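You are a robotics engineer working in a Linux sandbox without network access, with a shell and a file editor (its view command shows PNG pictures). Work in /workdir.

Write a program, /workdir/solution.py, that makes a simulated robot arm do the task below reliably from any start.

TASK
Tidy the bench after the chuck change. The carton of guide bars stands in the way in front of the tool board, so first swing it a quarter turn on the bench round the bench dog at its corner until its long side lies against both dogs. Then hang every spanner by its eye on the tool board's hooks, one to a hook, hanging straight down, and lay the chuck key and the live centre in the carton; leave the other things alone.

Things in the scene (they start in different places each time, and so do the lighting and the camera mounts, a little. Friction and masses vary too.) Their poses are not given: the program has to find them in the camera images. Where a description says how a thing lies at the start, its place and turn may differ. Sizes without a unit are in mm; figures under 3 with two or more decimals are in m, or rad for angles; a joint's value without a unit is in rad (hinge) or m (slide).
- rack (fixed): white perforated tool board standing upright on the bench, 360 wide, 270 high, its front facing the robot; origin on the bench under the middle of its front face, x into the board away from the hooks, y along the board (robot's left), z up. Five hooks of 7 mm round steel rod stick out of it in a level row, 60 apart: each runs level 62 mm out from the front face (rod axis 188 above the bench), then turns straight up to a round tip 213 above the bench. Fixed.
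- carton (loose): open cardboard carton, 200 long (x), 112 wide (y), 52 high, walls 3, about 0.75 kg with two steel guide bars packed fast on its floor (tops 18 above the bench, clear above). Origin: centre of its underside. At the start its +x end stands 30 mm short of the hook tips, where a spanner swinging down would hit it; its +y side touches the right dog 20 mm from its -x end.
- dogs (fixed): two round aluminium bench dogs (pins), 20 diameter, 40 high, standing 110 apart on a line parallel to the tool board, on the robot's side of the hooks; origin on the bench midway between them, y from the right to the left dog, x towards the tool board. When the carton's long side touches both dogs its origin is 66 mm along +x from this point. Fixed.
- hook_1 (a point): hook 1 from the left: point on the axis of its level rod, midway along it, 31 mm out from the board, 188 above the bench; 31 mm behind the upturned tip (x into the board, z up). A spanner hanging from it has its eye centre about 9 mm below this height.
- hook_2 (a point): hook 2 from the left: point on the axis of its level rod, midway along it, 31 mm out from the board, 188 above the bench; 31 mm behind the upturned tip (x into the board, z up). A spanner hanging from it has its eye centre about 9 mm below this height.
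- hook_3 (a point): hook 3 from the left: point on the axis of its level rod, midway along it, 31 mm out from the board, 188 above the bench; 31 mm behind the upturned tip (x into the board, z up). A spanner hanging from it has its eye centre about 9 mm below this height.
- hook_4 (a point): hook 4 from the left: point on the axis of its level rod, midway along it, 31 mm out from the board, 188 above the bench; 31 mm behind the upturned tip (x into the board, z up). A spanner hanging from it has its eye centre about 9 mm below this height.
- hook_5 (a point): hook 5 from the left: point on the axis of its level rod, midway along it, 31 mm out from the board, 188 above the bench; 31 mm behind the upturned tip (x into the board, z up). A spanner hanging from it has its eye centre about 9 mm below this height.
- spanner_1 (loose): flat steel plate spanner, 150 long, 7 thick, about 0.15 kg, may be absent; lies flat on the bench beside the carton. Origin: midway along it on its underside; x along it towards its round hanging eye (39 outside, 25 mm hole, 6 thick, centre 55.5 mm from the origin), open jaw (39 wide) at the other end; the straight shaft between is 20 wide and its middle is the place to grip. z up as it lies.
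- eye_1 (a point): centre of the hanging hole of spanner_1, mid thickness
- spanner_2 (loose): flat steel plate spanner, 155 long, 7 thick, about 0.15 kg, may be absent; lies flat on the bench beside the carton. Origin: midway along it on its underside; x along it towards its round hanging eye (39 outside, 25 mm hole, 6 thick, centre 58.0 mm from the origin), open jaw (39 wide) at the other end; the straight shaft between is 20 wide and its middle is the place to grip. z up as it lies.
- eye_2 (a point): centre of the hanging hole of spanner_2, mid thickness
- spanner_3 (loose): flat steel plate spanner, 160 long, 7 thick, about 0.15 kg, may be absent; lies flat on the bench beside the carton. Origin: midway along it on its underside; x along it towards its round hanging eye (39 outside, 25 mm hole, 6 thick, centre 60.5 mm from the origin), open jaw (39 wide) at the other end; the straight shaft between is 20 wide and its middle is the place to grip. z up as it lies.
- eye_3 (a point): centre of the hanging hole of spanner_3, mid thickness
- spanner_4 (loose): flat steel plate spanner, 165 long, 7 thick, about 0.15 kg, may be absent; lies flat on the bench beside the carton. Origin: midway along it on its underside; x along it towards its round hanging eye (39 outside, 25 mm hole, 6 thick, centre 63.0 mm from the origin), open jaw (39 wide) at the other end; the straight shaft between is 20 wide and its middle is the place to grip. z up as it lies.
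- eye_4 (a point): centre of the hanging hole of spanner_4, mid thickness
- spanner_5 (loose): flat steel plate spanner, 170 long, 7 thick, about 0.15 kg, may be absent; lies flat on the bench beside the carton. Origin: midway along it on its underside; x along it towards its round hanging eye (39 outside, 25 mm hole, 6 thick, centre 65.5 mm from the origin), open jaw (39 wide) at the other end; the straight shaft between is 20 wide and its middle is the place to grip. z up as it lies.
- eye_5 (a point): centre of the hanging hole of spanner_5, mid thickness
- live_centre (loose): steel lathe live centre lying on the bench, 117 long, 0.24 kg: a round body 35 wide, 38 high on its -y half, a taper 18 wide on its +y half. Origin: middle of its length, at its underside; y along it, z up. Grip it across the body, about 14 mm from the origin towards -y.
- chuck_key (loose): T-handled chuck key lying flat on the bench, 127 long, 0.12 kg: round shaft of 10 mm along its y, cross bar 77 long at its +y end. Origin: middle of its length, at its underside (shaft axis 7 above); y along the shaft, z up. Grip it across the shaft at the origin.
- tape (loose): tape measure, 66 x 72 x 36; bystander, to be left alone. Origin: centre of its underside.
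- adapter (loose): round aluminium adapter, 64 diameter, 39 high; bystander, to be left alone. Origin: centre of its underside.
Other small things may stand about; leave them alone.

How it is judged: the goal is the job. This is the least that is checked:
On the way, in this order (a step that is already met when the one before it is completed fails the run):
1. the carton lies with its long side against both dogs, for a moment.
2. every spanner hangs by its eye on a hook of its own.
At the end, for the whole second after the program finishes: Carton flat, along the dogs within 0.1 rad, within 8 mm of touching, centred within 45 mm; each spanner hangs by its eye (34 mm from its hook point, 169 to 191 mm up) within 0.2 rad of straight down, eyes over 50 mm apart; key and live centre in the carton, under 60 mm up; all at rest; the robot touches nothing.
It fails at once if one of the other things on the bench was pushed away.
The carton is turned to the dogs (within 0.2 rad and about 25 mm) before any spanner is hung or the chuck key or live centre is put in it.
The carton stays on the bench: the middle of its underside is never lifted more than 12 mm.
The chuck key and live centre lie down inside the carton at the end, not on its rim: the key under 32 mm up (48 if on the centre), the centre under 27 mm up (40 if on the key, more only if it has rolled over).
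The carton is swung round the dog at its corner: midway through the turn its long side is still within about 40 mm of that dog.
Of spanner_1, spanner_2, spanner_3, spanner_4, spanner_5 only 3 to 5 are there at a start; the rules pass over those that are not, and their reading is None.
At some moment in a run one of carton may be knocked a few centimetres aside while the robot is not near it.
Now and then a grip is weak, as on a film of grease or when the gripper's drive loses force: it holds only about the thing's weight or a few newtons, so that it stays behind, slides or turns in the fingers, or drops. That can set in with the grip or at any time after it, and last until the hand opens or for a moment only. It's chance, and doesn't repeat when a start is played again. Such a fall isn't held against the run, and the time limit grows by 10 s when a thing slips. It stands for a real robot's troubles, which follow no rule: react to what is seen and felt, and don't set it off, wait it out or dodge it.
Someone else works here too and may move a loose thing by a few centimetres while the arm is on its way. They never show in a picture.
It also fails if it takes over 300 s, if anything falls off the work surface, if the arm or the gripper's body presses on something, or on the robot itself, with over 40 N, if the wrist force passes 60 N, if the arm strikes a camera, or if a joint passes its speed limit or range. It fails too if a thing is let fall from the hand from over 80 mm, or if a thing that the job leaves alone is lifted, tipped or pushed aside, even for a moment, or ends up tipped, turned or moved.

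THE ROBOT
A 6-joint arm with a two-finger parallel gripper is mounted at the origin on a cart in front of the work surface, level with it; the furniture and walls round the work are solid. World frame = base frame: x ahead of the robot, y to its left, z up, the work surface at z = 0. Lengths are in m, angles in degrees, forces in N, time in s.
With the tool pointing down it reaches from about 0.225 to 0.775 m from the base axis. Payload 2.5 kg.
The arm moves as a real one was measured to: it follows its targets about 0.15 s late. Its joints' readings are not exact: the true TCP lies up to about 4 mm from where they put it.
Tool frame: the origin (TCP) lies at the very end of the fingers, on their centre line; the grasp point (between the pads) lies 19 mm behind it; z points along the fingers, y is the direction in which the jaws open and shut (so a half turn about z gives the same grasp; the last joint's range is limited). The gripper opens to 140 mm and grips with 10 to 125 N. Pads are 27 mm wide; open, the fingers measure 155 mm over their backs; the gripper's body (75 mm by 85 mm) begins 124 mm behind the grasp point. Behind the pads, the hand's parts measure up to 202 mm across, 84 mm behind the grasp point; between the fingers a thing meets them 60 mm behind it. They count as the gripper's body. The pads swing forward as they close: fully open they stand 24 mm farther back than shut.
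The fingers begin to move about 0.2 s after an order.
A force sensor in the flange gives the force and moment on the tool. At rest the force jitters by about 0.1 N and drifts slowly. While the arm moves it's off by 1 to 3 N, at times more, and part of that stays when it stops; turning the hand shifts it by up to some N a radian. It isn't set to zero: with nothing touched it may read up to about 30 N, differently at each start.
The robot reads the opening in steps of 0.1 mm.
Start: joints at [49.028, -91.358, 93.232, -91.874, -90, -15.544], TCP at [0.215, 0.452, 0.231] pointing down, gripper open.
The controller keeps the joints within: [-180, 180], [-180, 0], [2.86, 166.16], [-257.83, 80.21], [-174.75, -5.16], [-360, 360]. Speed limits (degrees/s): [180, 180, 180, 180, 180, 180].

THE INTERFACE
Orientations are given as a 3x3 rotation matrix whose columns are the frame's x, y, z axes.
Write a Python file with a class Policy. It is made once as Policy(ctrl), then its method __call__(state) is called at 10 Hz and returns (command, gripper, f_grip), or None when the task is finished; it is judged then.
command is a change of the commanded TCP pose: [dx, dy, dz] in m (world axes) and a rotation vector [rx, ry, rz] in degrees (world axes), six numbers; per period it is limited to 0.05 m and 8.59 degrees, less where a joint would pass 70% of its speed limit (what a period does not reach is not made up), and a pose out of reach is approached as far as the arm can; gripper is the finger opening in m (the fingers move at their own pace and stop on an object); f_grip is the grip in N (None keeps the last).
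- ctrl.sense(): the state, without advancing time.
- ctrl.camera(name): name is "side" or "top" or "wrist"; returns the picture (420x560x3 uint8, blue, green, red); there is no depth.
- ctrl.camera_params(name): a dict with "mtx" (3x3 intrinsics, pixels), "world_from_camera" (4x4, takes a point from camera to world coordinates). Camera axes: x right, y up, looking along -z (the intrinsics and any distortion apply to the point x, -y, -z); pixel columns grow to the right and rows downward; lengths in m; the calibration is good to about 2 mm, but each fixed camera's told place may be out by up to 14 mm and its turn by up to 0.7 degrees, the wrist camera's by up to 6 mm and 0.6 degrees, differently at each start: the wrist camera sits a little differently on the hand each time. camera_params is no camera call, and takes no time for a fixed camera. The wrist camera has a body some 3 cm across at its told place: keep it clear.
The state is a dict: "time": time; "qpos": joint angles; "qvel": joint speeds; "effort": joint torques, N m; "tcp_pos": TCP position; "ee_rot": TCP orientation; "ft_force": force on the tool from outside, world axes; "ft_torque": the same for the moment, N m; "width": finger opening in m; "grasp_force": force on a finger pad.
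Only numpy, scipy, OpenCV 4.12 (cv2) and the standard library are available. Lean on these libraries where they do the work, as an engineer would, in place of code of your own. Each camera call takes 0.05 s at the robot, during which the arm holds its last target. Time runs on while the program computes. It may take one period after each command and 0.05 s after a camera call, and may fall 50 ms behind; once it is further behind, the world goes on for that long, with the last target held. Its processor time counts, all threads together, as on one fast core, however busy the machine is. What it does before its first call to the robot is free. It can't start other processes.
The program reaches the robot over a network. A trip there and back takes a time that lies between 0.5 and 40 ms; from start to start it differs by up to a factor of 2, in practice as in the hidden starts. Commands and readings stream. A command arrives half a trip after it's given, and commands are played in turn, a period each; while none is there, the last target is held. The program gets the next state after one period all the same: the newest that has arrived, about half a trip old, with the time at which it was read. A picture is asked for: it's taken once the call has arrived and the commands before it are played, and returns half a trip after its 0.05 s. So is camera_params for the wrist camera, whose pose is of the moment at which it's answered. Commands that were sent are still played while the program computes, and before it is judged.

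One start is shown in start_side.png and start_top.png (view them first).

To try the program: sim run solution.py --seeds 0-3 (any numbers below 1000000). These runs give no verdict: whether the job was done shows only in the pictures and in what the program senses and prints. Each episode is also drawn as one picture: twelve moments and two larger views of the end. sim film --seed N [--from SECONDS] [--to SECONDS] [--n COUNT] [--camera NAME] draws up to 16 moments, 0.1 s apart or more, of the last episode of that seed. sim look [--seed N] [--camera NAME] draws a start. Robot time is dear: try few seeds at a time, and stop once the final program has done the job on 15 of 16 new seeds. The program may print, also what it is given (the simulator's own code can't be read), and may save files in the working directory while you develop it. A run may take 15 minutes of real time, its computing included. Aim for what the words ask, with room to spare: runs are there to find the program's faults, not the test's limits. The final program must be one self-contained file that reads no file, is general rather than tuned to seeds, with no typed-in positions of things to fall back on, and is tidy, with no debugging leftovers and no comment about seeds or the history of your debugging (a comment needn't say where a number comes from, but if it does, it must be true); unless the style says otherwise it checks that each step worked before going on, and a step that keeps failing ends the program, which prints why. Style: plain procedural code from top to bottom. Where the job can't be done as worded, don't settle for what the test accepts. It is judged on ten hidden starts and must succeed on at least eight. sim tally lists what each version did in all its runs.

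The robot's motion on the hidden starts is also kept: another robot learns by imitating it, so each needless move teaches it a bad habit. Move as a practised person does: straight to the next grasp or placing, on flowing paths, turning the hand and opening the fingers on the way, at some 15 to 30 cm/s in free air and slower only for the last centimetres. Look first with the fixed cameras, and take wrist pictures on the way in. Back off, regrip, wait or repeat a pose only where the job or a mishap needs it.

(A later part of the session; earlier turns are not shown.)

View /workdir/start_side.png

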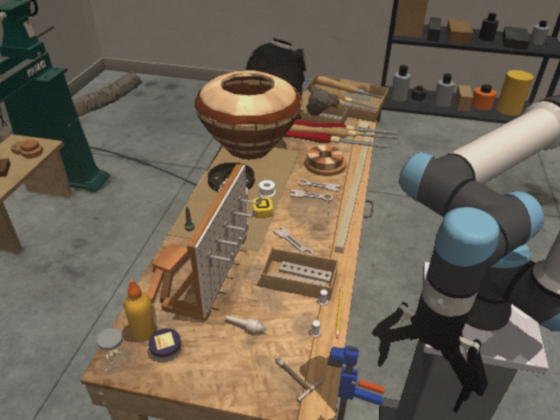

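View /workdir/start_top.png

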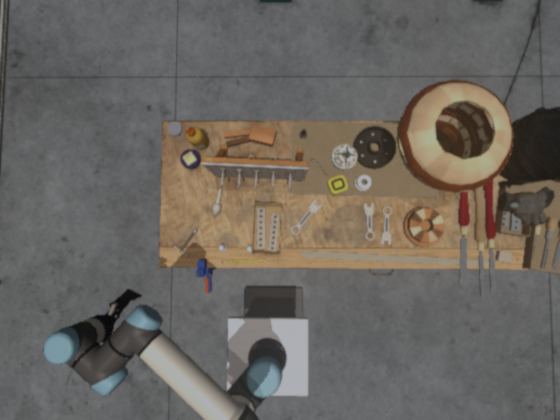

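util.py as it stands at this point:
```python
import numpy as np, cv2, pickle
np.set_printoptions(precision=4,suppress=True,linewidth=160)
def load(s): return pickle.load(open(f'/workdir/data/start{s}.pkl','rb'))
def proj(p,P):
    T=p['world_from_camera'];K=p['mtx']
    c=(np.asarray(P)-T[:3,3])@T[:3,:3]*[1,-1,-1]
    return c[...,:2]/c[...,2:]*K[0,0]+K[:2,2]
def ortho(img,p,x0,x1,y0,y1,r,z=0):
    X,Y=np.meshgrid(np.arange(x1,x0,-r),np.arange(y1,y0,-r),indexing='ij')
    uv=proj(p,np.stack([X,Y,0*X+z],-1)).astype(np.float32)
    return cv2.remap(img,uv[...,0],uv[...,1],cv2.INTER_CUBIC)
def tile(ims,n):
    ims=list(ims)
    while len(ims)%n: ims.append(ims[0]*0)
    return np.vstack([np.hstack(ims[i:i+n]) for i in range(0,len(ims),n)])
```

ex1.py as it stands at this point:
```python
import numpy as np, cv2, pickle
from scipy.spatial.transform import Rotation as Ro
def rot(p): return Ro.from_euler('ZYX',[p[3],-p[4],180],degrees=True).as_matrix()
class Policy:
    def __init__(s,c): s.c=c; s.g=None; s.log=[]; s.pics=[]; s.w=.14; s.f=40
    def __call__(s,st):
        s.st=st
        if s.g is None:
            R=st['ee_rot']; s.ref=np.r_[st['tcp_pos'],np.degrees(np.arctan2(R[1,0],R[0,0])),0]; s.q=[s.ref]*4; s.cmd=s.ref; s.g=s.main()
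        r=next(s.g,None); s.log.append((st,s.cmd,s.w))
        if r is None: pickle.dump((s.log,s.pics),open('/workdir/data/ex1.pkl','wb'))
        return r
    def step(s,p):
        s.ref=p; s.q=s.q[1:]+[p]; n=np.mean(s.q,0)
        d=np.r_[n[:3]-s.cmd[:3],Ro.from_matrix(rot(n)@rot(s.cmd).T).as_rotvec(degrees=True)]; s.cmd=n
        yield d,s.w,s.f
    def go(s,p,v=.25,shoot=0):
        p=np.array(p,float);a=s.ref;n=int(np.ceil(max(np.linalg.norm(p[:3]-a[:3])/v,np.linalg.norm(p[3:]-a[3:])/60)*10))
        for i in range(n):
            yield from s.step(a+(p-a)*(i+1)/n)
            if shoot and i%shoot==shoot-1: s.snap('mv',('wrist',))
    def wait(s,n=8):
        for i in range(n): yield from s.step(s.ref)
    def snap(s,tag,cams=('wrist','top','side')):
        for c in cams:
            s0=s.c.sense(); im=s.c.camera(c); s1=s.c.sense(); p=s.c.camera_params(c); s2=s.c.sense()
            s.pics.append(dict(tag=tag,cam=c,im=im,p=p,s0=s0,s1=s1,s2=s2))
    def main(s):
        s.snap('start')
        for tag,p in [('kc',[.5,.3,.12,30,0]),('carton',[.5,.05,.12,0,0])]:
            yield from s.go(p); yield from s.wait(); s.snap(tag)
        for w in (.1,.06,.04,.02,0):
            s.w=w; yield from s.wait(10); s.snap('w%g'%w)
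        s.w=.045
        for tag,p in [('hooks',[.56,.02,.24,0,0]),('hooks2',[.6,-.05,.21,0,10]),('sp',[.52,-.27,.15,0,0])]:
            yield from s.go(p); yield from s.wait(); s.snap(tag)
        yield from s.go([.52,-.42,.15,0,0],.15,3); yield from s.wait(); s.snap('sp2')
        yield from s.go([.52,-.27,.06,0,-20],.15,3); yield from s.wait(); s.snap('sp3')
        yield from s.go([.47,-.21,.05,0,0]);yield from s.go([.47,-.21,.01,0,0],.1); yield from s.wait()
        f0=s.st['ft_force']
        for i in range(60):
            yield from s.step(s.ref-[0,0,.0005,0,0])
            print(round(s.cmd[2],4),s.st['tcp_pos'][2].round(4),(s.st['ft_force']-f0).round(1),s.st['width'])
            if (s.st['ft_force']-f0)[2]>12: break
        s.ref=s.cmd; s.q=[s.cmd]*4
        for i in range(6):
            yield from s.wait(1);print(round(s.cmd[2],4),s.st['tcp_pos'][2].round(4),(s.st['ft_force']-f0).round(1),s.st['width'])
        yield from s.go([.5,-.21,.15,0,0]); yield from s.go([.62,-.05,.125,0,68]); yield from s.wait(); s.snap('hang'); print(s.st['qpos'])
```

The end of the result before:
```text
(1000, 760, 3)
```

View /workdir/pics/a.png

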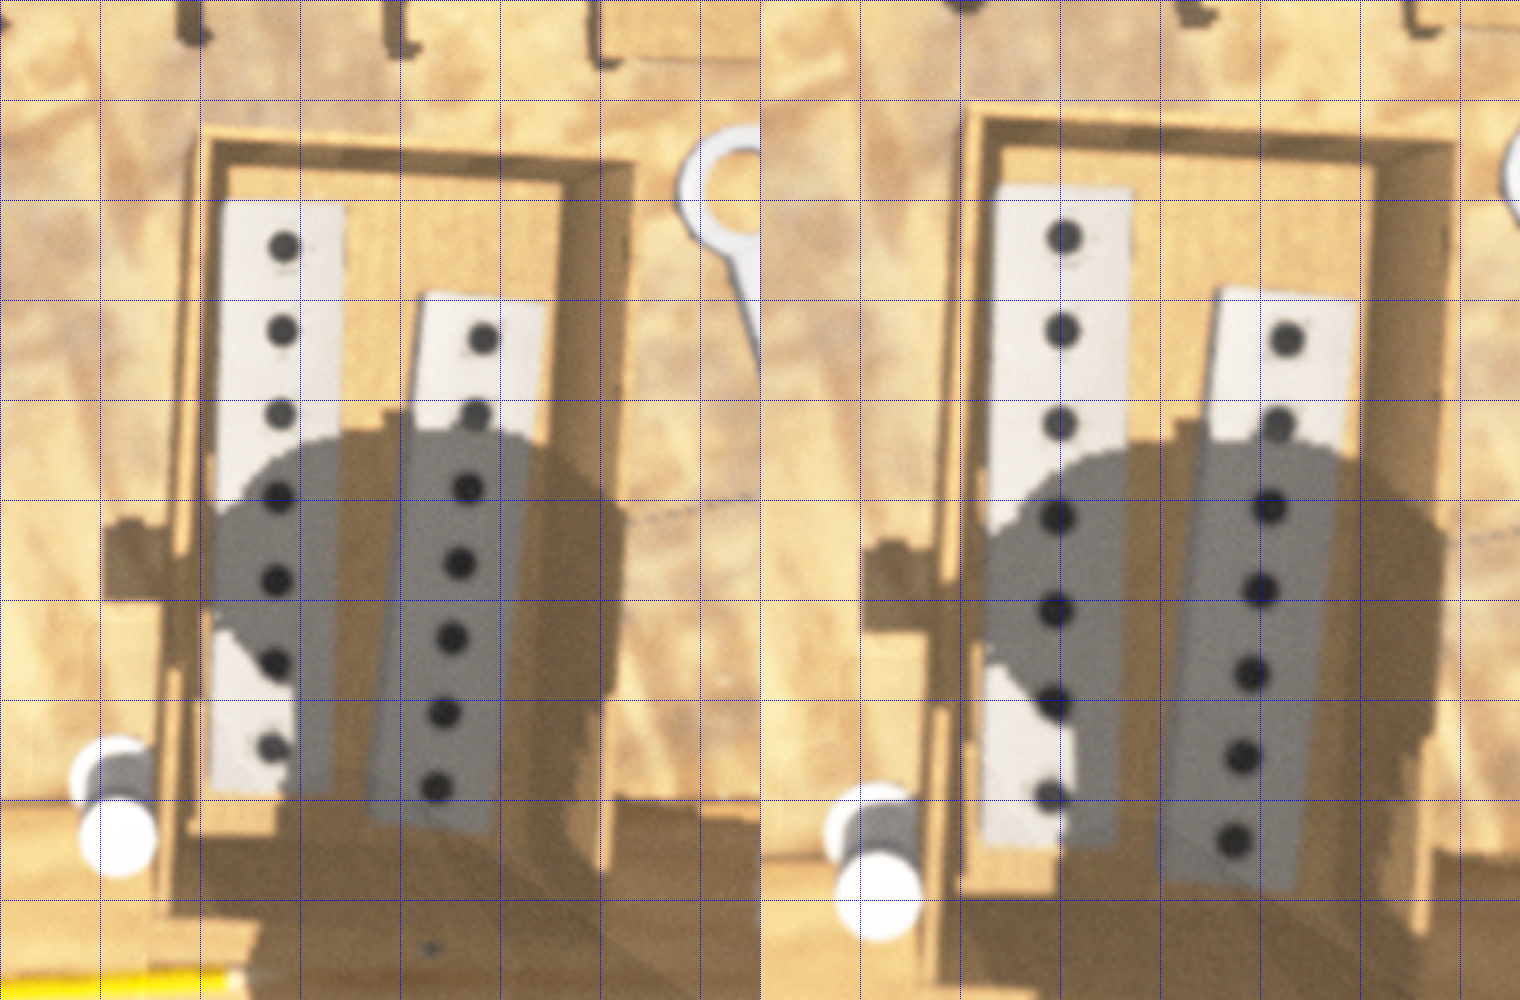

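```bash
cd /workdir; cat > p1.py <<'E'
"""Tidy the bench: swing the carton to the dogs, hang the spanners, pack the key and the centre.

A pose is [x, y, z, yaw, pitch, roll] in m and degrees; positive pitch raises the x axis. The hand's
frame lies at the TCP, x towards the wrist camera and z back along the fingers, so the tool points
down at zero pitch and roll. Whatever moves the arm is a generator that yields a command a period.
"""
from types import SimpleNamespace

import cv2
import numpy as np
from scipy.optimize import least_squares
from scipy.spatial.transform import Rotation

cv2.setNumThreads(1)

MM = 0.001
PERIOD = 0.1
FLIP = np.diag([1.0, -1.0, -1.0, 1.0])
PAD_HALF = 13.5 * MM

HOOK_YS = np.array([120, 60, 0, -60, -120]) * MM
HOOK_OUT, ROD_Z, TIP_Z, ROD_RADIUS = 62 * MM, 188 * MM, 213 * MM, 3.5 * MM
SPANNER_LENGTHS = np.array([150, 155, 160, 165, 170]) * MM
EYE_RADIUS, HOLE_RADIUS = 19.5 * MM, 12.5 * MM
BAR_TOP = 18 * MM


class StepFailed(Exception):
    """A step could not be done; the message says why."""


# ---------------------------------------------------------------- geometry

def pose(x=0.0, y=0.0, z=0.0, yaw=0.0, pitch=0.0, roll=0.0):
    return np.array([x, y, z, yaw, pitch, roll], float)


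def matrix(p):
    m = np.eye(4)
    m[:3, :3] = Rotation.from_euler("ZYX", [p[3], -p[4], p[5]], degrees=True).as_matrix()
    m[:3, 3] = p[:3]
    return m


def pose_of(m):
    return np.r_[m[:3, 3], Rotation.from_matrix(m[:3, :3]).as_euler("ZYX", degrees=True) * [1, -1, 1]]


def compose(a, b):
    return pose_of(matrix(a) @ matrix(b))


def relative(a, b):
    """Pose b in the frame of pose a."""
    return pose_of(np.linalg.inv(matrix(a)) @ matrix(b))


def place(p, points):
    m = matrix(p)
    return np.asarray(points) @ m[:3, :3].T + m[:3, 3]


def local(p, points):
    return (np.asarray(points) - p[:3]) @ matrix(p)[:3, :3]


def wrap(angle):
    return (angle + 180) % 360 - 180


def gap(a, b):
    return np.linalg.norm(a[:2] - b[:2])


# ---------------------------------------------------------------- shapes seen from above
# Each is the signed distance to the thing's bare metal, in mm in its own frame.

def box(x, y, cx, cy, length, width, turn=0.0):
    c, s = np.cos(np.radians(turn)), np.sin(np.radians(turn))
    u, v = c * (x - cx) + s * (y - cy), c * (y - cy) - s * (x - cx)
    return np.maximum(abs(u) - length / 2, abs(v) - width / 2)


def spanner_shape(x, y, length):
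    end = length / 2
    ring = abs(np.hypot(x - end + 19.5, y) - 16) - 3.5
    head = np.hypot(x + end - 34, y) - 19.5
    prongs = box(x, abs(y), 14 - end, 13.5, 28, 11)
    return np.minimum.reduce([ring, head, prongs, box(x, y, 0, 0, length - 70, 20)])


def key_shape(x, y):
    return np.minimum.reduce([box(x, y, 0, 2, 10, 123), box(x, y, 0, 59, 77, 8), box(x, y, 0, -46, 14, 20)])


def centre_shape(x, y):
    radius = np.interp(y, [-58.5, -27, -1, 0, 58.5], [0, 18.5, 17.5, 10, 7])
    return np.maximum(abs(x) - radius, abs(y) - 58.5)


def bars_shape(x, y):
    return np.minimum(box(x, y, 4, 27, 165, 34, 1.7), box(x, y, -11.5, -25, 148, 34, -2.9))


def dogs_shape(x, y):
    return np.hypot(x, abs(y) - 55) - 10


def rods_shape(x, y):
    return np.minimum.reduce([box(x, y, -33, hook / MM, 66, 7) for hook in HOOK_YS])


def make_model(shape, height, radius, margin, spacing):
    """Sample a shape and a margin of its surroundings, at the height at which it is seen."""
    x, y = np.mgrid[-radius:radius:spacing, -radius:radius:spacing].reshape(2, -1)
    x, y = 0.8 * x - 0.6 * y, 0.6 * x + 0.8 * y          # a slanted grid covers every edge distance
    distance = shape(x, y)
    near = distance < margin
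    points = np.c_[x, y, np.full(len(x), height)][near]
    return SimpleNamespace(shape=shape, height=height * MM, radius=radius * MM, margin=margin,
                           points=points * MM, distance=distance[near] * MM)


SPANNERS = [make_model(lambda x, y, n=n: spanner_shape(x, y, n / MM), 6, 96, 9, 3.0) for n in SPANNER_LENGTHS]
KEY = make_model(key_shape, 7, 84, 11, 3.0)
CENTRE = make_model(centre_shape, 18, 72, 12, 3.0)
CARTON = make_model(bars_shape, 18, 116, 12, 4.5)
DOGS = make_model(dogs_shape, 25, 80, 12, 2.5)
RACK = make_model(rods_shape, 188, 156, 9, 3.0)


# ---------------------------------------------------------------- pictures

def make_view(image, intrinsics, camera):
    """A picture with its camera's matrix (x right, y down, z ahead)."""
    return SimpleNamespace(image=image.astype(np.float32), intrinsics=intrinsics, camera=camera)


def project(view, points):
    seen = (points - view.camera[:3, 3]) @ view.camera[:3, :3]
    return seen[..., :2] / np.maximum(seen[..., 2:], MM) * np.diag(view.intrinsics)[:2] + view.intrinsics[:2, 2]


def colours_at(view, pixels):
    return cv2.remap(view.image, pixels.astype(np.float32), None, cv2.INTER_LINEAR)


def is_visible(colours):
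    """False outside the picture and on the black gripper."""
    return colours[..., 2] > 30


def greyness(colours):
    """High on bare metal and low on wood and cardboard, in light and in shadow alike."""
    return np.log((colours[..., 0] + 2) / (colours[..., 2] + 2))


def lightness(colours):
    return np.log(colours[..., 0] + 10)


def refine_match(view, model, guess, feature=greyness):
    """Shift and turn a level model to its best correlation with the picture: (score, pose)."""
    blur = 0.5 * np.linalg.norm(view.camera[:3, 3] - guess[:3]) / view.intrinsics[0, 0] + 0.3 * MM
    wanted = 1 / (1 + np.exp(model.distance / blur))
    moves = np.mgrid[-1:2, -1:2, -1:2].reshape(3, -1).T
    best, step = guess.copy(), 3 * MM
    for _ in range(14):
        turn = np.degrees(step / model.radius) * 1.5
        turned = np.array([place(best + pose(yaw=k * turn), model.points) for k in (-1, 0, 1)])
        points = turned[moves[:, 2] + 1] + (moves * [step, step, 0])[:, None]
        colours = colours_at(view, project(view, points))
        seen, value = is_visible(colours), feature(colours)
        count = seen.sum(1, keepdims=True) + 1e-6
        a = (value - (value * seen).sum(1, keepdims=True) / count) * seen
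        b = (wanted - (wanted * seen).sum(1, keepdims=True) / count) * seen
        noise = count[:, 0] * 0.04 ** 2
        scores = (a * b).sum(1) / np.sqrt(((a * a).sum(1) + noise) * (b * b).sum(1) + 1e-9)
        scores *= np.minimum(1, seen.mean(1) / 0.6)
        dx, dy, dyaw = moves[scores.argmax()]
        best += pose(dx * step, dy * step, yaw=dyaw * turn)
        if not (dx or dy or dyaw):
            step /= 2
            if step < 0.5 * MM:
                break
    return scores.max(), best


def search(view, model, around, reach, turn=180, count=1, feature=greyness):
    """Best matches within reach (along x and y) and turn of a pose: [(score, pose)], best first."""
    cell = 4 * MM
    size = int(model.radius / cell)
    nx, ny = (np.broadcast_to(reach, 2) / cell).astype(int)
    x, y = np.mgrid[-nx - size:nx + size + 1, -ny - size:ny + size + 1] * cell
    colours = colours_at(view, project(view, np.dstack([x, y, 0 * x + model.height]) + around[:3]))
    seen, plan = is_visible(colours), feature(colours)
    plan = (plan - np.median(plan[seen])) * seen if seen.any() else 0 * plan
    x, y = np.mgrid[-size:size + 1, -size:size + 1] * cell / MM
    yaws = around[3] + np.linspace(-turn, turn, 2 * int(np.ceil(np.radians(turn) * model.radius / (12 * MM))) + 1)
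    response = []
    for yaw in np.radians(yaws):
        distance = model.shape(np.cos(yaw) * x + np.sin(yaw) * y, np.cos(yaw) * y - np.sin(yaw) * x)
        near, inside = distance < model.margin, np.clip(0.5 - distance / 5, 0, 1)
        kernel = (inside - inside[near].mean()) * near
        response.append(cv2.matchTemplate(plan, kernel.astype(np.float32), cv2.TM_CCORR))
    response = np.array(response)
    found = []
    for _ in range(count):
        k, i, j = np.unravel_index(response.argmax(), response.shape)
        guess = pose(around[0] + (i - nx) * cell, around[1] + (j - ny) * cell, around[2], wrap(yaws[k]))
        found.append(refine_match(view, model, guess, feature))
        response[abs(wrap(yaws - yaws[k])) < 60, max(i - 8, 0):i + 9, max(j - 8, 0):j + 9] = -np.inf
    return sorted(found, key=lambda match: -match[0])


E
cat > t1.py <<'E'
from util import *
from p1 import *
import time
ims=[]
for s in range(24):
    d=load(s); v=make_view(d['top'],d['top_p']['mtx'],d['top_p']['world_from_camera']@FLIP)
    t=time.process_time()
    cs,c=search(v,CARTON,pose(.5),(.2,.4),30,3)[0]
    ds,dg=search(v,DOGS,compose(c,pose(-.08,.121)),.06,15,3)[0]
    rs,rk=search(v,RACK,compose(dg,pose(.272,-.1)),(.02,.1),8,3,lightness)[0]
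    t1=time.process_time()
    sp=search(v,SPANNERS[2],compose(dg,pose(.11,-.43))*[1,1,1,0,0,0],(.12,.24),180,14)
    t2=time.process_time()
    k=search(v,KEY,compose(dg,pose(.11,.2)),(.16,.16),180,6);ce=search(v,CENTRE,compose(dg,pose(.11,.2)),(.16,.16),180,6)
    t3=time.process_time()
    print(s,np.round([cs,ds,rs],2),relative(c,dg)[[0,1,3]],relative(rk,dg)[[0,1,3]],np.round([a for a,_ in sp[:9]],2),np.round([a for a,_ in k[:3]],2),np.round([a for a,_ in ce[:3]],2),np.round([t1-t,t2-t1,t3-t2],2))
    o=ortho(d['top'],d['top_p'],.33,.78,-.58,.5,.0025)
    keep=[]
    for a,p in sp:
        if a>.55 and all(gap(p,q)>.04 for q in keep): keep.append(p)
    for m,p in [(CARTON,c),(DOGS,dg),(RACK,rk),(KEY,k[0][1]),(CENTRE,ce[0][1])]+[(SPANNERS[2],p) for p in keep]:
        P=place(p,m.points[abs(m.distance)<.0012]);C=v.camera[:3,3];P=C+(P-C)*(C[2]/(C[2]-P[:,2:]))
        for x,y,_ in P: cv2.circle(o,(int(round((.5-y)/.0025)),int(round((.78-x)/.0025))),0,(255,0,0) if m is KEY else (0,0,255))
    ims.append(o)
cv2.imwrite('pics/a.png',tile(ims,4))
E
OPENBLAS_NUM_THREADS=1 python3 t1.py
```

View /workdir/pics/a.png

```text
0 [0.95 0.81 0.81] [-0.0811  0.1227 -0.8057] [-0.2796  0.0842  0.    ] [0.91 0.89 0.87 0.85 0.67 0.67 0.66 0.61 0.6 ] [0.82 0.39 0.33] [0.91 0.67 0.59] [0.1  0.15 0.08]
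1 [0.95 0.88 0.69] [-0.0817  0.1228 -0.    ] [-0.2714  0.0791 -0.1319] [0.89 0.89 0.88 0.86 0.69 0.65 0.65 0.59 0.57] [0.25 0.25 0.2 ] [0.94 0.68 0.61] [0.09 0.14 0.12]
2 [0.95 0.85 0.65] [-0.0827  0.124   0.    ] [-0.28    0.0834 -1.5209] [0.92 0.9  0.9  0.9  0.89 0.89 0.68 0.68 0.65] [0.77 0.44 0.38] [0.91 0.71 0.59] [0.1  0.16 0.11]
3 [0.96 0.87 0.77] [-0.084   0.1227  0.8057] [-0.2845  0.0787 -0.8264] [0.9  0.86 0.85 0.84 0.84 0.68 0.68 0.67 0.62] [0.32 0.26 0.21] [0.93 0.67 0.61] [0.09 0.18 0.12]
4 [0.96 0.86 0.67] [-0.0826  0.1216  0.    ] [-0.2766  0.0751 -0.2813] [0.94 0.94 0.92 0.91 0.83 0.69 0.65 0.62 0.61] [0.78 0.5  0.45] [0.92 0.67 0.64] [0.1  0.15 0.09]
5 [0.96 0.87 0.67] [-0.0793  0.1218  0.    ] [-0.283   0.0774 -1.2396] [0.92 0.89 0.89 0.88 0.65 0.65 0.64 0.64 0.64] [0.77 0.47 0.24] [0.92 0.65 0.56] [0.09 0.15 0.1 ]
6 [0.96 0.88 0.82] [-0.0833  0.1227 -0.    ] [-0.2771  0.0774  0.    ] [0.94 0.93 0.9  0.85 0.84 0.66 0.65 0.63 0.62] [0.81 0.54 0.51] [0.93 0.66 0.62] [0.09 0.13 0.1 ]
7 [0.96 0.86 0.71] [-0.0833  0.1224 -0.    ] [-0.2788  0.0841  0.4132] [0.89 0.89 0.89 0.89 0.85 0.67 0.67 0.66 0.65] [0.83 0.43 0.26] [0.93 0.66 0.65] [0.1  0.16 0.1 ]
8 [0.96 0.92 0.74] [-0.0807  0.1225  0.8057] [-0.2805  0.0775  0.4132] [0.94 0.93 0.92 0.85 0.69 0.69 0.64 0.64 0.55] [0.25 0.25 0.2 ] [0.92 0.67 0.67] [0.09 0.15 0.1 ]
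9 [0.96 0.88 0.75] [-0.0792  0.1225  0.    ] [-0.2783  0.0822  1.2396] [0.93 0.89 0.89 0.83 0.65 0.64 0.63 0.62 0.55] [0.25 0.25 0.19] [0.92 0.68 0.67] [0.09 0.12 0.11]
10 [0.95 0.83 0.76] [-0.0818  0.1217 -0.    ] [-0.281   0.0749  0.8264] [0.92 0.92 0.9  0.87 0.86 0.67 0.66 0.66 0.65] [0.79 0.49 0.47] [0.93 0.65 0.64] [0.11 0.14 0.09]
11 [0.95 0.87 0.55] [-0.0819  0.1234  0.    ] [-0.2833  0.1408  0.    ] [0.92 0.87 0.86 0.85 0.84 0.68 0.68 0.63 0.63] [0.83 0.39 0.26] [0.89 0.64 0.58] [0.09 0.15 0.12]
12 [0.96 0.86 0.75] [-0.084   0.1215  0.8057] [-0.2794  0.0748 -0.    ] [0.92 0.9  0.89 0.88 0.87 0.83 0.7  0.67 0.65] [0.76 0.43 0.24] [0.93 0.64 0.57] [0.09 0.14 0.11]
13 [0.95 0.83 0.81] [-0.0833  0.1226 -0.8057] [-0.2848  0.0821 -1.1077] [0.89 0.89 0.89 0.88 0.87 0.85 0.68 0.66 0.66] [0.82 0.52 0.43] [0.93 0.65 0.63] [0.1  0.14 0.09]
14 [0.95 0.87 0.78] [-0.0825  0.1219  0.8057] [-0.2816  0.0783  1.1077] [0.92 0.91 0.9  0.84 0.83 0.66 0.64 0.64 0.63] [0.83 0.33 0.25] [0.91 0.66 0.63] [0.09 0.13 0.12]
15 [0.95 0.85 0.73] [-0.0812  0.1242  0.    ] [-0.2824  0.0741  0.4132] [0.92 0.91 0.9  0.68 0.66 0.66 0.54 0.51 0.5 ] [0.75 0.52 0.49] [0.92 0.7  0.62] [0.1  0.14 0.1 ]
16 [0.96 0.89 0.77] [-0.08    0.1225 -0.    ] [-0.2793  0.0712  0.8264] [0.92 0.92 0.9  0.89 0.89 0.66 0.64 0.63 0.63] [0.44 0.23 0.21] [0.91 0.65 0.65] [0.09 0.16 0.11]
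17 [0.95 0.88 0.76] [-0.0818  0.1227 -0.    ] [-0.282   0.0769  0.2813] [0.93 0.9  0.87 0.84 0.68 0.68 0.67 0.65 0.64] [0.8  0.46 0.19] [0.93 0.67 0.57] [0.09 0.13 0.11]
18 [0.96 0.85 0.79] [-0.0808  0.1217 -0.8057] [-0.2755  0.0786 -0.2813] [0.95 0.94 0.91 0.85 0.85 0.7  0.69 0.68 0.66] [0.81 0.41 0.22] [0.91 0.68 0.68] [0.09 0.15 0.1 ]
19 [0.96 0.86 0.76] [-0.0808  0.1217  0.    ] [-0.2809  0.082  -0.    ] [0.89 0.89 0.84 0.82 0.68 0.66 0.62 0.61 0.54] [0.71 0.45 0.22] [0.93 0.66 0.65] [0.08 0.12 0.09]
20 [0.94 0.84 0.78] [-0.0825  0.1235  0.8057] [-0.2822  0.074   1.934 ] [0.89 0.88 0.83 0.82 0.65 0.64 0.64 0.63 0.53] [0.85 0.24 0.22] [0.93 0.65 0.65] [0.1  0.14 0.11]
21 [0.94 0.8  0.66] [-0.0842  0.124   0.    ] [-0.2783  0.0855 -0.4132] [0.93 0.91 0.9  0.88 0.85 0.84 0.69 0.67 0.66] [0.77 0.51 0.39] [0.89 0.68 0.63] [0.09 0.14 0.08]
22 [0.95 0.91 0.79] [-0.08    0.1235  0.8057] [-0.2802  0.0829  2.066 ] [0.92 0.9  0.86 0.68 0.67 0.67 0.65 0.55 0.48] [0.47 0.24 0.23] [0.9  0.69 0.67] [0.08 0.13 0.09]
23 [0.95 0.82 0.7 ] [-0.0826  0.1226  0.    ] [-0.279   0.0778  0.1319] [0.9  0.89 0.88 0.88 0.85 0.67 0.65 0.64 0.64] [0.81 0.38 0.31] [0.93 0.64 0.63] [0.1  0.16 0.1 ]
```

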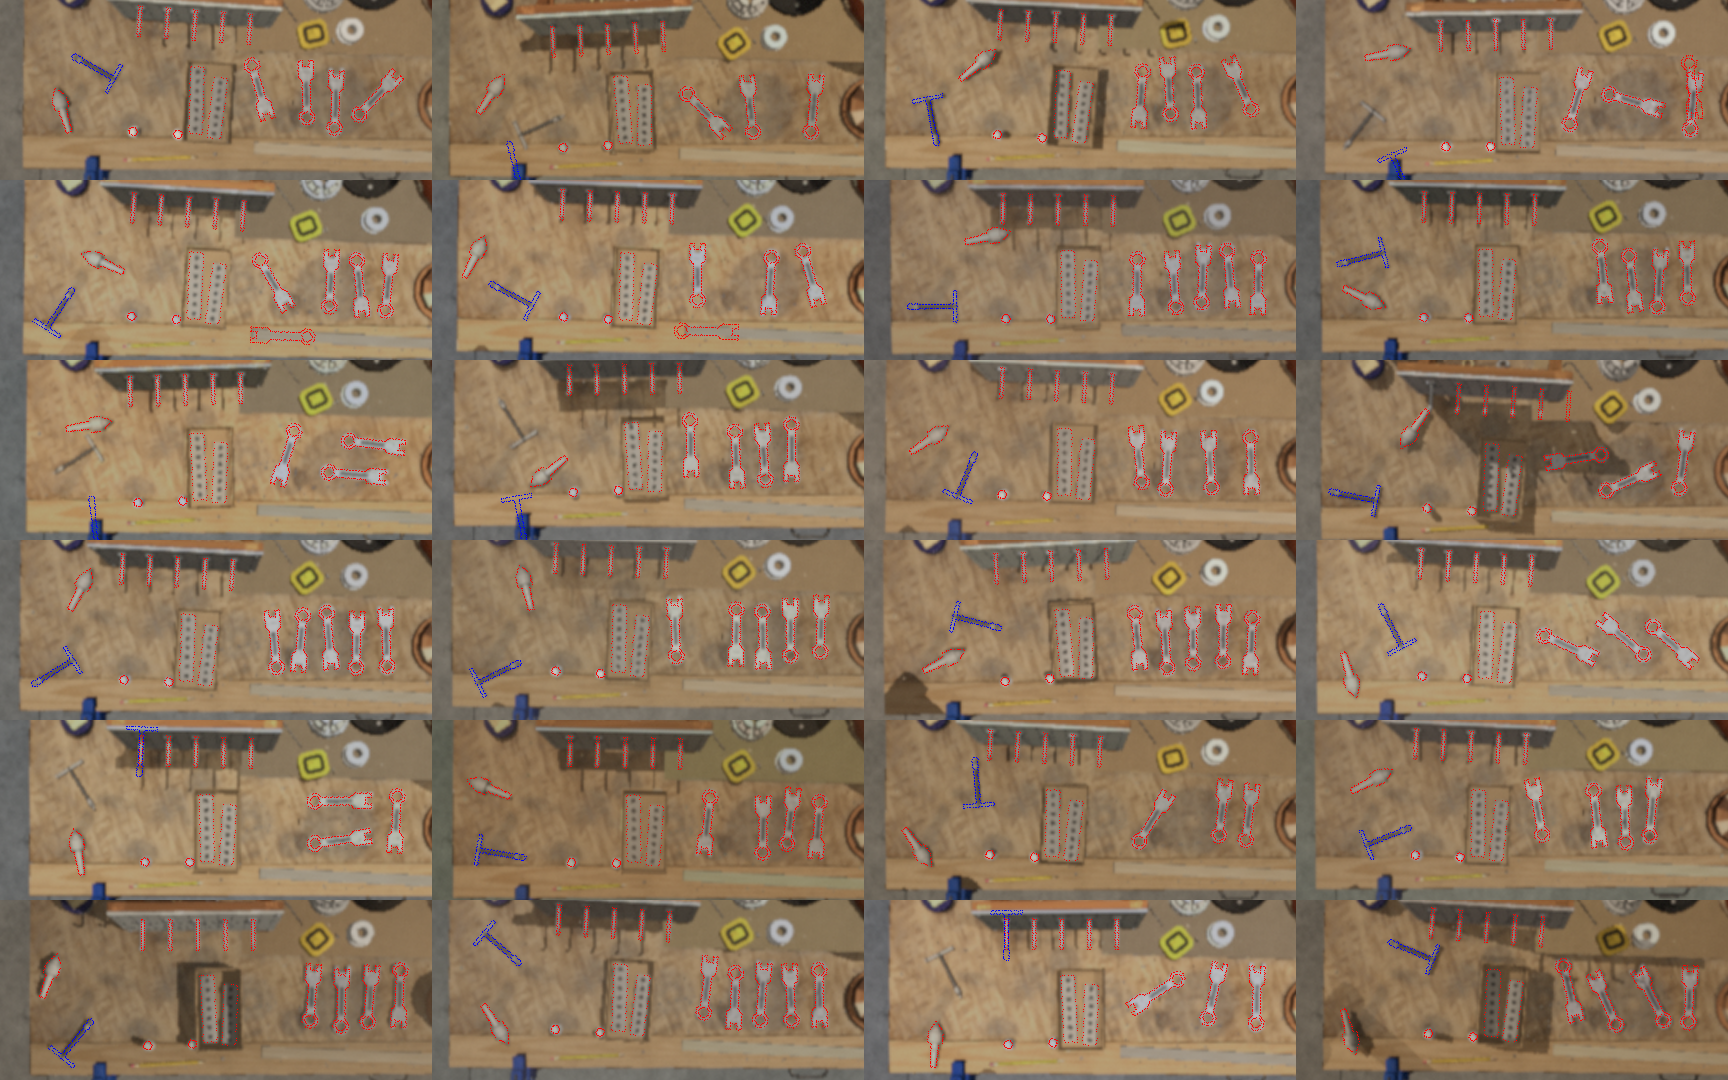

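```bash
cd /workdir; python3 - <<'E'
s=open('p1.py').read()
s=s.replace("""    plan = (plan - np.median(plan[seen])) * seen if seen.any() else 0 * plan
""","""    plan = np.clip(plan - np.median(plan[seen]), -0.8, 0.8) * seen if seen.any() else 0 * plan
""")
s=s.replace("""        response.append(cv2.matchTemplate(plan, kernel.astype(np.float32), cv2.TM_CCORR))
""","""        match, mean, square = (cv2.matchTemplate(a, b.astype(np.float32), cv2.TM_CCORR) / int(near.sum())
                               for a, b in ((plan, kernel), (plan, near), (plan * plan, near)))
        response.append(match / np.sqrt(square - mean * mean + GRAIN ** 2))
""").replace("0.04 ** 2","GRAIN ** 2").replace("BAR_TOP = 18 * MM\n","BAR_TOP = 18 * MM\nGRAIN = 0.04                    # contrast below this is wood grain or noise\n")
open('p1.py','w').write(s)
E
cat > p2.py <<'E'
# ---------------------------------------------------------------- fitting outlines
# An outline is an array of edge points: [place, direction along, outward normal, shift per extra length].

def line_edge(start, end, outward, count, stretch=0.0):
    along = np.subtract(end, start) / np.linalg.norm(np.subtract(end, start))
    return [[p * MM, along, outward, (stretch, 0, 0)] for p in np.linspace(start, end, count)]


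def arc_edge(centre, radius, degrees, stretch=0.0):
    """A level arc; a negative radius makes it the edge of a hole."""
    normals = np.c_[np.cos(np.radians(degrees)), np.sin(np.radians(degrees)), 0 * degrees]
    return [[(centre + radius * n) * MM, (-n[1], n[0], 0), n, (stretch, 0, 0)] for n in normals]


def spanner_edges():
    """Top face of a spanner and the dark stripe on its shaft, to be stretched from length zero."""
    turn = np.arange(-150, 151, 10)
    edges = arc_edge((-19.5, 0, 6.5), 19.5, turn[1:-1], 0.5) + arc_edge((-19.5, 0, 6.5), -12.5, turn * 1.17, 0.5)
    edges += line_edge((-48, -2, 7), (-48, 2, 7), (-1, 0, 0), 3, 0.5)
    edges += line_edge((52, -2, 7), (52, 2, 7), (1, 0, 0), 3, -0.5)
    for side in (-1, 1):
        edges += line_edge((-22, 10 * side, 7), (30, 10 * side, 7), (0, side, 0), 8)
        edges += line_edge((-20, 4.5 * side, 7), (24, 4.5 * side, 7), (0, -side, 0), 8)
        edges += arc_edge((34, 0, 7), 19.5, side * np.arange(40, 95, 9), -0.5)
        edges += line_edge((0, 11 * side, 7), (0, 17 * side, 7), (-1, 0, 0), 4, -0.5)
    return np.array(edges)


SPANNER_EDGES = spanner_edges()


def pad_setback(opening):
    """How far the fingertips stand behind the TCP: each swings on a 100 mm link."""
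    return 0.1 - np.sqrt(0.1 ** 2 - (opening / 2 - 5 * MM) ** 2)


def fingertip_edges(opening):
    y, z, edges = opening / 2 / MM, pad_setback(opening) / MM, []
    for side in (-1, 1):
        edges += line_edge((-8, side * y, z), (11, side * y, z), (0, -side, 0), 14)
        edges += line_edge((13.5, side * (y + 1.5), z), (13.5, side * (y + 4.5), z), (1, 0, 0), 5)
    return np.array(edges)


def hook_edges(camera, hook_ys):
    """Silhouettes of the hooks from a camera place given in the rack's frame."""
    edges = []
    for y in hook_ys / MM:
        bend, tip = np.array([-62, y, 188]), np.array([-62, y, 209.5])
        sight = bend - camera / MM
        sight /= np.linalg.norm(sight)
        rods = [(bend + [8, 0, 0], bend + [45, 0, 0], 8)]
        if abs(sight[1]) > 0.15:
            rods.append((bend + [0, 0, 12], tip, 4))
        for start, end, count in rods:
            across = np.cross(end - start, sight)
            across /= np.linalg.norm(across)
            for outward in (across, -across):
                edges += line_edge(start + 3.5 * outward, end + 3.5 * outward, outward, count)
        edges += arc_edge(bend if sight[0] > 0 else tip, 3.5, np.array([160, 180, 200]))
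    return np.array(edges)


def fit_outline(view, edges, guess, slack, slope, reaches, length=0.0, length_slack=1e-6):
    """Fit a pose and length to the edges in a picture: (share of edges found, pose, length).

    slack is the expected error of the guess along its own axes; slope turns colour profiles that run
    outwards across the edges into edge strengths; reaches are the search distances in pixels.
    """
    base = matrix(guess)
    scale = np.r_[slack, length_slack]

    def pixels(change, offset=0.0):
        change = change * scale
        m = base @ matrix(change)
        return project(view, (edges[:, 0] + offset + edges[:, 3] * (length + change[6])) @ m[:3, :3].T + m[:3, 3])

    def misses(change):
        return ((pixels(change) - found) * normal).sum(1)[usable]

    def residuals(change):
        miss = misses(change) / (0.2 * reach)
        return np.r_[np.sign(miss) * np.sqrt(np.log1p(miss ** 2)), change]

    change = np.zeros(7)
    for reach in reaches:
        at = pixels(change)
        normal = (pixels(change, edges[:, 1] * MM) - at)[:, ::-1] * [1, -1]
        normal /= np.linalg.norm(normal, axis=1, keepdims=True) + 1e-9
        normal *= np.sign(((pixels(change, edges[:, 2] * MM) - at) * normal).sum(1, keepdims=True))
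        steps = np.arange(-reach - 0.5, reach + 0.6, 0.5)
        across = at[:, None] + normal[:, None] * steps[:, None]
        strength = slope(colours_at(view, across))
        rows, peak = np.arange(len(at)), (strength * np.exp(-0.7 * (steps / reach) ** 2))[:, 2:-2].argmax(1) + 2
        window = peak[:, None] + np.arange(-2, 3)
        weight = np.maximum(strength[rows[:, None], window] - 0.5 * strength[rows, peak, None], 1e-6)
        found = at + normal * ((weight * steps[window]).sum(1) / weight.sum(1))[:, None]
        inside = ((across > 0) & (across < np.array(view.image.shape[1::-1]) - 1)).all((1, 2))
        usable = inside & (strength[rows, peak] > 2)
        change = least_squares(residuals, change, method="lm", ftol=1e-3, max_nfev=80).x
    return (abs(misses(change)) < 0.8).sum() / len(edges), compose(guess, change * scale), length + change[6] * scale[6]


def metal_slope(colours):
    """From metal outwards to wood, or to darker metal."""
    return -np.gradient(colours[..., 0] - 0.45 * colours[..., 2], axis=1) * is_visible(colours).all(1, keepdims=True)


def black_slope(colours):
    return np.gradient(colours.max(2), axis=1) * ~is_visible(colours).all(1, keepdims=True)


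def any_slope(colours):
    return np.linalg.norm(np.gradient(colours, axis=1), axis=2) * is_visible(colours).all(1, keepdims=True)


def fit_spanner(view, guess, slack, length, length_slack=1e-6, reaches=(4, 2)):
    """Fit the edges whose side faces the camera cannot see, as those are sharp."""
    sight = local(guess, view.camera[:3, 3]) - SPANNER_EDGES[:, 0] - SPANNER_EDGES[:, 3] * length
    sharp = (sight * SPANNER_EDGES[:, 2]).sum(1) < 0.08 * sight[:, 2]
    stripe = (abs(SPANNER_EDGES[:, 0, 1]) < 5 * MM) & (SPANNER_EDGES[:, 0, 2] > 6.9 * MM)
    return fit_outline(view, SPANNER_EDGES[sharp | stripe], guess, slack, metal_slope, reaches, length, length_slack)


def rod_contrast(view, rack):
    """How clearly all five hooks show as light lines."""
    x, y, side = np.meshgrid(np.linspace(-55, -15, 9) * MM, HOOK_YS, np.array([0, -9, 9]) * MM)
    points = place(rack, np.stack([x, y + side, 0 * x + ROD_Z], -1))
    light = lightness(colours_at(view, project(view, points.reshape(-1, 3, 3)))).reshape(x.shape)
    return np.clip(np.median(light[..., 0] - light[..., 1:].max(2), axis=1), -0.1, 0.15).sum()


E
cat > t2.py <<'E'
from util import *
exec(open('p1.py').read()+open('p2.py').read())
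import time
def cal(im,p,st):
    v=make_view(im,p['mtx'],p['world_from_camera']@FLIP)
    T=np.eye(4);T[:3,:3]=st['ee_rot'];T[:3,3]=st['tcp_pos'];h=pose_of(T@FLIP)
    t=time.process_time()
    sh,q,_=fit_outline(v,fingertip_edges(st['width']),h,pose(.005,.005,.005,.4,.1,.1),black_slope,(14,14,6,2))
    return sh,relative(h,q)*[1e3,1e3,1e3,1,1,1],time.process_time()-t
A=[]
for s in range(24):
    d=load(s); a=cal(d['wrist'],d['wrist_p'],d['st']);print(s,a);A.append(a[1])
print(np.mean(A,0),np.std(A,0))
log,pics=pickle.load(open('data/ex1.pkl','rb'))
for p in pics:
    if p['cam']=='wrist' and p['tag']!='mv': print(p['tag'],cal(p['im'],p['p'],p['s0']))
E
export OPENBLAS_NUM_THREADS=1; python3 t2.py
sed -i 's/^from p1.*/exec(open("p1.py").read()+open("p2.py").read())/; s/rs,rk=search(.*/rs,rk=max(search(v,RACK,compose(dg,pose(.275,-.1)),(.02,.1),4,4,lightness),key=lambda m:rod_contrast(v,m[1]))/' t1.py; python3 t1.py
```

```text
0 (np.float64(1.0), array([-2.7642, -1.313 ,  3.0067,  0.3607, -0.0028,  0.0056]), 0.01038037399999997)
1 (np.float64(0.5), array([-2.0553,  4.1736,  2.1081,  0.0722,  0.0017,  0.0003]), 0.010089274000000037)
2 (np.float64(1.0), array([-3.6147, -1.2124,  0.5822, -0.2309,  0.0026, -0.0036]), 0.009616493999999975)
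3 (np.float64(1.0), array([0.724 , 0.0907, 4.0016, 0.1482, 0.0017, 0.0016]), 0.008959554000000036)
4 (np.float64(0.47368421052631576), array([ 2.3007, -0.8094, -0.8545,  0.0921,  0.0018, -0.0003]), 0.009473814000000025)
5 (np.float64(0.9736842105263158), array([ 4.8481, -1.5769, -0.7132, -0.1018,  0.0005, -0.0032]), 0.008939454000000013)
6 (np.float64(1.0), array([ 0.0043, -1.6244,  5.7749,  0.3001, -0.0033,  0.0049]), 0.009653103999999968)
7 (np.float64(1.0), array([-0.0976,  1.387 ,  2.8064,  0.3554, -0.0031,  0.0055]), 0.009909153999999976)
8 (np.float64(1.0), array([-1.0046,  1.6452,  2.4864, -0.2647, -0.0055, -0.0042]), 0.010191253999999927)
9 (np.float64(0.0), array([-0., -0.,  0., -0., -0.,  0.]), 0.004981472000000098)
10 (np.float64(1.0), array([-2.7545,  4.0833, -1.6779,  0.3156, -0.0006,  0.005 ]), 0.01164206499999998)
11 (np.float64(0.868421052631579), array([-3.9725, -2.4822, -0.7226, -0.2077,  0.0021, -0.0064]), 0.010947503999999997)
12 (np.float64(1.0), array([ 2.1946,  0.7956,  5.2709, -0.0274,  0.0022, -0.0003]), 0.010084993999999958)
13 (np.float64(0.0), array([ 0., -0., -0., -0., -0., -0.]), 0.005208172000000011)
14 (np.float64(0.0), array([ 0.,  0.,  0.,  0., -0.,  0.]), 0.005257811999999973)
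15 (np.float64(0.0), array([ 0.,  0.,  0., -0., -0., -0.]), 0.004868301999999991)
16 (np.float64(0.0), array([ 0.,  0.,  0., -0., -0.,  0.]), 0.004577292000000011)
17 (np.float64(1.0), array([ 4.0029,  0.5929,  5.4808, -0.3315, -0.0003, -0.0086]), 0.010057274000000005)
18 (np.float64(1.0), array([-3.0108, -0.8693,  5.1588, -0.1909,  0.0011, -0.0065]), 0.011682174000000045)
19 (np.float64(0.5), array([-1.4007,  2.4837, -0.4765,  0.0506, -0.0012, -0.0003]), 0.009251553999999995)
20 (np.float64(0.0), array([ 0.,  0.,  0., -0., -0.,  0.]), 0.004647871999999942)
21 (np.float64(1.0), array([ 2.4931, -0.7463,  3.0684,  0.0648, -0.0017,  0.0012]), 0.009437513000000064)
22 (np.float64(1.0), array([-1.0523, -0.9122, -0.6017,  0.2701, -0.0043,  0.0022]), 0.009489313999999971)
23 (np.float64(0.7894736842105263), array([-1.1298, -0.9549,  6.285 , -0.0987, -0.0033, -0.    ]), 0.010176634000000018)
[-0.2621  0.1146  1.7077  0.024  -0.0005 -0.0003] [2.2122 1.6299 2.4645 0.1916 0.0022 0.0036]
start (np.float64(1.0), array([-2.7483, -1.2944,  2.963 ,  0.3861, -0.0012,  0.0067]), 0.010670183999999971)
kc (np.float64(1.0), array([-2.8801, -1.2271,  2.881 ,  0.4648,  0.0005,  0.009 ]), 0.009365494000000085)
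carton (np.float64(1.0), array([-2.7999, -1.2553,  2.612 ,  0.4453,  0.0018,  0.0093]), 0.010076273999999996)
w0.1 (np.float64(1.0), array([-2.7906, -1.2148,  3.3785,  0.3991, -0.0011,  0.0088]), 0.009324263999999971)
w0.06 (np.float64(1.0), array([-2.2798, -1.2704,  5.3923,  0.4019, -0.001 ,  0.0053]), 0.01016075400000005)
w0.04 (np.float64(0.9736842105263158), array([-1.8925, -1.2253,  6.876 ,  0.4233,  0.0009,  0.0069]), 0.009794993999999946)
w0.02 (np.float64(0.9736842105263158), array([-1.9705, -1.0827,  6.8287,  0.0401,  0.0013,  0.0017]), 0.010148873999999974)
w0 (np.float64(0.4473684210526316), array([-3.6726,  6.0668,  1.0759, -0.1895, -0.0001, -0.    ]), 0.011072244000000064)
hooks (np.float64(0.9736842105263158), array([-2.0078, -1.3081,  6.9207,  0.2127,  0.0018,  0.0031]), 0.009770954000000054)
hooks2 (np.float64(0.7631578947368421), array([-3.6784, -1.9311,  0.3291,  0.1698,  0.0002,  0.0053]), 0.009656204000000002)
sp (np.float64(1.0), array([-2.3506, -1.2285,  5.4267,  0.2782,  0.0005,  0.0042]), 0.010169273999999895)
sp2 (np.float64(1.0), array([-2.2138, -1.2011,  6.072 ,  0.2571,  0.0004,  0.0032]), 0.010370604000000005)
sp3 (np.float64(1.0), array([-2.2288, -1.3056,  5.9635,  0.2287,  0.0008,  0.0021]), 0.010003284000000057)
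hang (np.float64(0.5263157894736842), array([ 0.002 , -1.2974,  5.3705,  0.0713, -0.0001, -0.0001]), 0.009621733999999993)
0 [0.95 0.81 0.81] [-0.0809  0.1227 -0.8057] [-0.28    0.0824  0.4132] [0.91 0.89 0.87 0.85 0.67 0.67 0.66 0.61 0.55] [0.82 0.51 0.51] [0.91 0.67 0.6 ] [0.14 0.14 0.1 ]
1 [0.95 0.88 0.69] [-0.0817  0.1228 -0.    ] [-0.2715  0.0803 -0.4132] [0.89 0.89 0.89 0.88 0.86 0.69 0.65 0.65 0.59] [0.79 0.58 0.51] [0.94 0.66 0.63] [0.14 0.17 0.1 ]
2 [0.95 0.85 0.65] [-0.0827  0.124   0.    ] [-0.2802  0.0822 -1.2396] [0.92 0.9  0.9  0.89 0.68 0.68 0.65 0.64 0.59] [0.77 0.52 0.49] [0.91 0.71 0.62] [0.13 0.14 0.1 ]
3 [0.96 0.87 0.77] [-0.084   0.1227  0.8057] [-0.2845  0.0787 -0.8264] [0.9  0.86 0.85 0.84 0.68 0.68 0.67 0.62 0.62] [0.78 0.49 0.48] [0.93 0.65 0.61] [0.12 0.17 0.1 ]
4 [0.96 0.86 0.67] [-0.0826  0.1216  0.    ] [-0.2749  0.0773 -0.8264] [0.94 0.92 0.91 0.83 0.69 0.65 0.62 0.61 0.61] [0.78 0.52 0.5 ] [0.92 0.67 0.64] [0.13 0.14 0.1 ]
5 [0.96 0.87 0.67] [-0.0793  0.1218  0.    ] [-0.2835  0.0755 -0.8264] [0.92 0.89 0.88 0.65 0.64 0.64 0.64 0.64 0.61] [0.77 0.5  0.48] [0.92 0.65 0.65] [0.13 0.17 0.09]
6 [0.96 0.88 0.82] [-0.0833  0.1227 -0.    ] [-0.2776  0.0755  0.4132] [0.94 0.93 0.9  0.85 0.84 0.66 0.65 0.63 0.62] [0.81 0.54 0.52] [0.93 0.66 0.62] [0.14 0.14 0.09]
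7 [0.96 0.86 0.71] [-0.0833  0.1224 -0.    ] [-0.2789  0.0843  0.2813] [0.89 0.89 0.89 0.89 0.85 0.67 0.67 0.66 0.65] [0.83 0.53 0.52] [0.93 0.65 0.62] [0.15 0.16 0.09]
8 [0.96 0.92 0.74] [-0.0815  0.1225  0.8057] [-0.281   0.0774  0.4132] [0.94 0.92 0.85 0.69 0.69 0.64 0.64 0.63 0.55] [0.77 0.5  0.5 ] [0.92 0.66 0.61] [0.13 0.15 0.09]
9 [0.96 0.88 0.75] [-0.0792  0.1225  0.    ] [-0.2781  0.082   1.2396] [0.93 0.93 0.89 0.89 0.89 0.83 0.65 0.64 0.63] [0.76 0.55 0.53] [0.92 0.68 0.62] [0.13 0.16 0.1 ]
10 [0.95 0.83 0.76] [-0.0815  0.1217 -0.    ] [-0.2811  0.0756  0.6945] [0.92 0.92 0.9  0.87 0.86 0.86 0.67 0.66 0.66] [0.79 0.58 0.53] [0.93 0.65 0.63] [0.14 0.17 0.11]
11 [0.95 0.87 0.55] [-0.0819  0.1234  0.    ] [-0.2832  0.0809  0.    ] [0.92 0.87 0.84 0.68 0.63 0.63 0.58 0.57 0.56] [0.83 0.55 0.54] [0.89 0.64 0.59] [0.13 0.14 0.1 ]
12 [0.96 0.86 0.75] [-0.084   0.1215  0.    ] [-0.28    0.0748 -0.8264] [0.92 0.9  0.89 0.88 0.83 0.71 0.67 0.65 0.61] [0.76 0.48 0.47] [0.93 0.64 0.62] [0.13 0.14 0.09]
13 [0.95 0.83 0.81] [-0.0833  0.1226 -0.8057] [-0.2828  0.0856 -1.934 ] [0.89 0.89 0.88 0.87 0.85 0.68 0.66 0.65 0.65] [0.82 0.54 0.52] [0.93 0.65 0.63] [0.14 0.13 0.1 ]
14 [0.95 0.87 0.78] [-0.0825  0.1219  0.8057] [-0.2823  0.0762  1.6528] [0.92 0.91 0.9  0.84 0.83 0.66 0.66 0.64 0.64] [0.83 0.54 0.52] [0.91 0.66 0.63] [0.13 0.15 0.1 ]
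15 [0.95 0.85 0.73] [-0.0817  0.1242  0.    ] [-0.2823  0.0755  0.    ] [0.92 0.91 0.9  0.68 0.66 0.66 0.59 0.57 0.56] [0.75 0.52 0.51] [0.92 0.7  0.62] [0.12 0.15 0.1 ]
16 [0.96 0.89 0.77] [-0.08    0.1225 -0.    ] [-0.2791  0.0712  0.8264] [0.92 0.92 0.9  0.9  0.89 0.88 0.66 0.64 0.63] [0.78 0.53 0.51] [0.91 0.65 0.62] [0.13 0.16 0.09]
17 [0.95 0.88 0.76] [-0.0818  0.1227 -0.    ] [-0.2816  0.0763  0.4132] [0.93 0.9  0.87 0.84 0.68 0.68 0.67 0.65 0.65] [0.8  0.49 0.49] [0.93 0.67 0.6 ] [0.13 0.17 0.1 ]
18 [0.96 0.85 0.78] [-0.0808  0.1217 -0.8057] [-0.2753  0.0794 -0.4132] [0.95 0.91 0.85 0.7  0.69 0.66 0.58 0.56 0.55] [0.81 0.52 0.51] [0.91 0.68 0.61] [0.14 0.15 0.1 ]
19 [0.96 0.86 0.76] [-0.0808  0.1217  0.    ] [-0.2812  0.0802  0.4132] [0.89 0.89 0.84 0.82 0.68 0.66 0.62 0.61 0.59] [0.71 0.48 0.48] [0.93 0.66 0.65] [0.13 0.14 0.09]
20 [0.94 0.84 0.78] [-0.0825  0.1235  0.8057] [-0.2822  0.0739  1.934 ] [0.89 0.88 0.83 0.82 0.65 0.64 0.64 0.63 0.63] [0.85 0.6  0.52] [0.93 0.65 0.64] [0.12 0.16 0.09]
21 [0.94 0.8  0.66] [-0.0842  0.124   0.    ] [-0.2779  0.0838  0.    ] [0.93 0.91 0.88 0.85 0.84 0.69 0.67 0.66 0.62] [0.77 0.51 0.51] [0.89 0.68 0.64] [0.12 0.14 0.11]
22 [0.95 0.91 0.79] [-0.08    0.1235  0.8057] [-0.2801  0.0848  1.6528] [0.92 0.92 0.9  0.86 0.68 0.67 0.67 0.65 0.65] [0.78 0.53 0.52] [0.9  0.69 0.69] [0.13 0.16 0.11]
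23 [0.95 0.82 0.7 ] [-0.0819  0.1234 -0.8057] [-0.275   0.0694  1.934 ] [0.9  0.9  0.88 0.85 0.67 0.65 0.64 0.64 0.57] [0.81 0.58 0.53] [0.93 0.64 0.63] [0.14 0.14 0.1 ]
```

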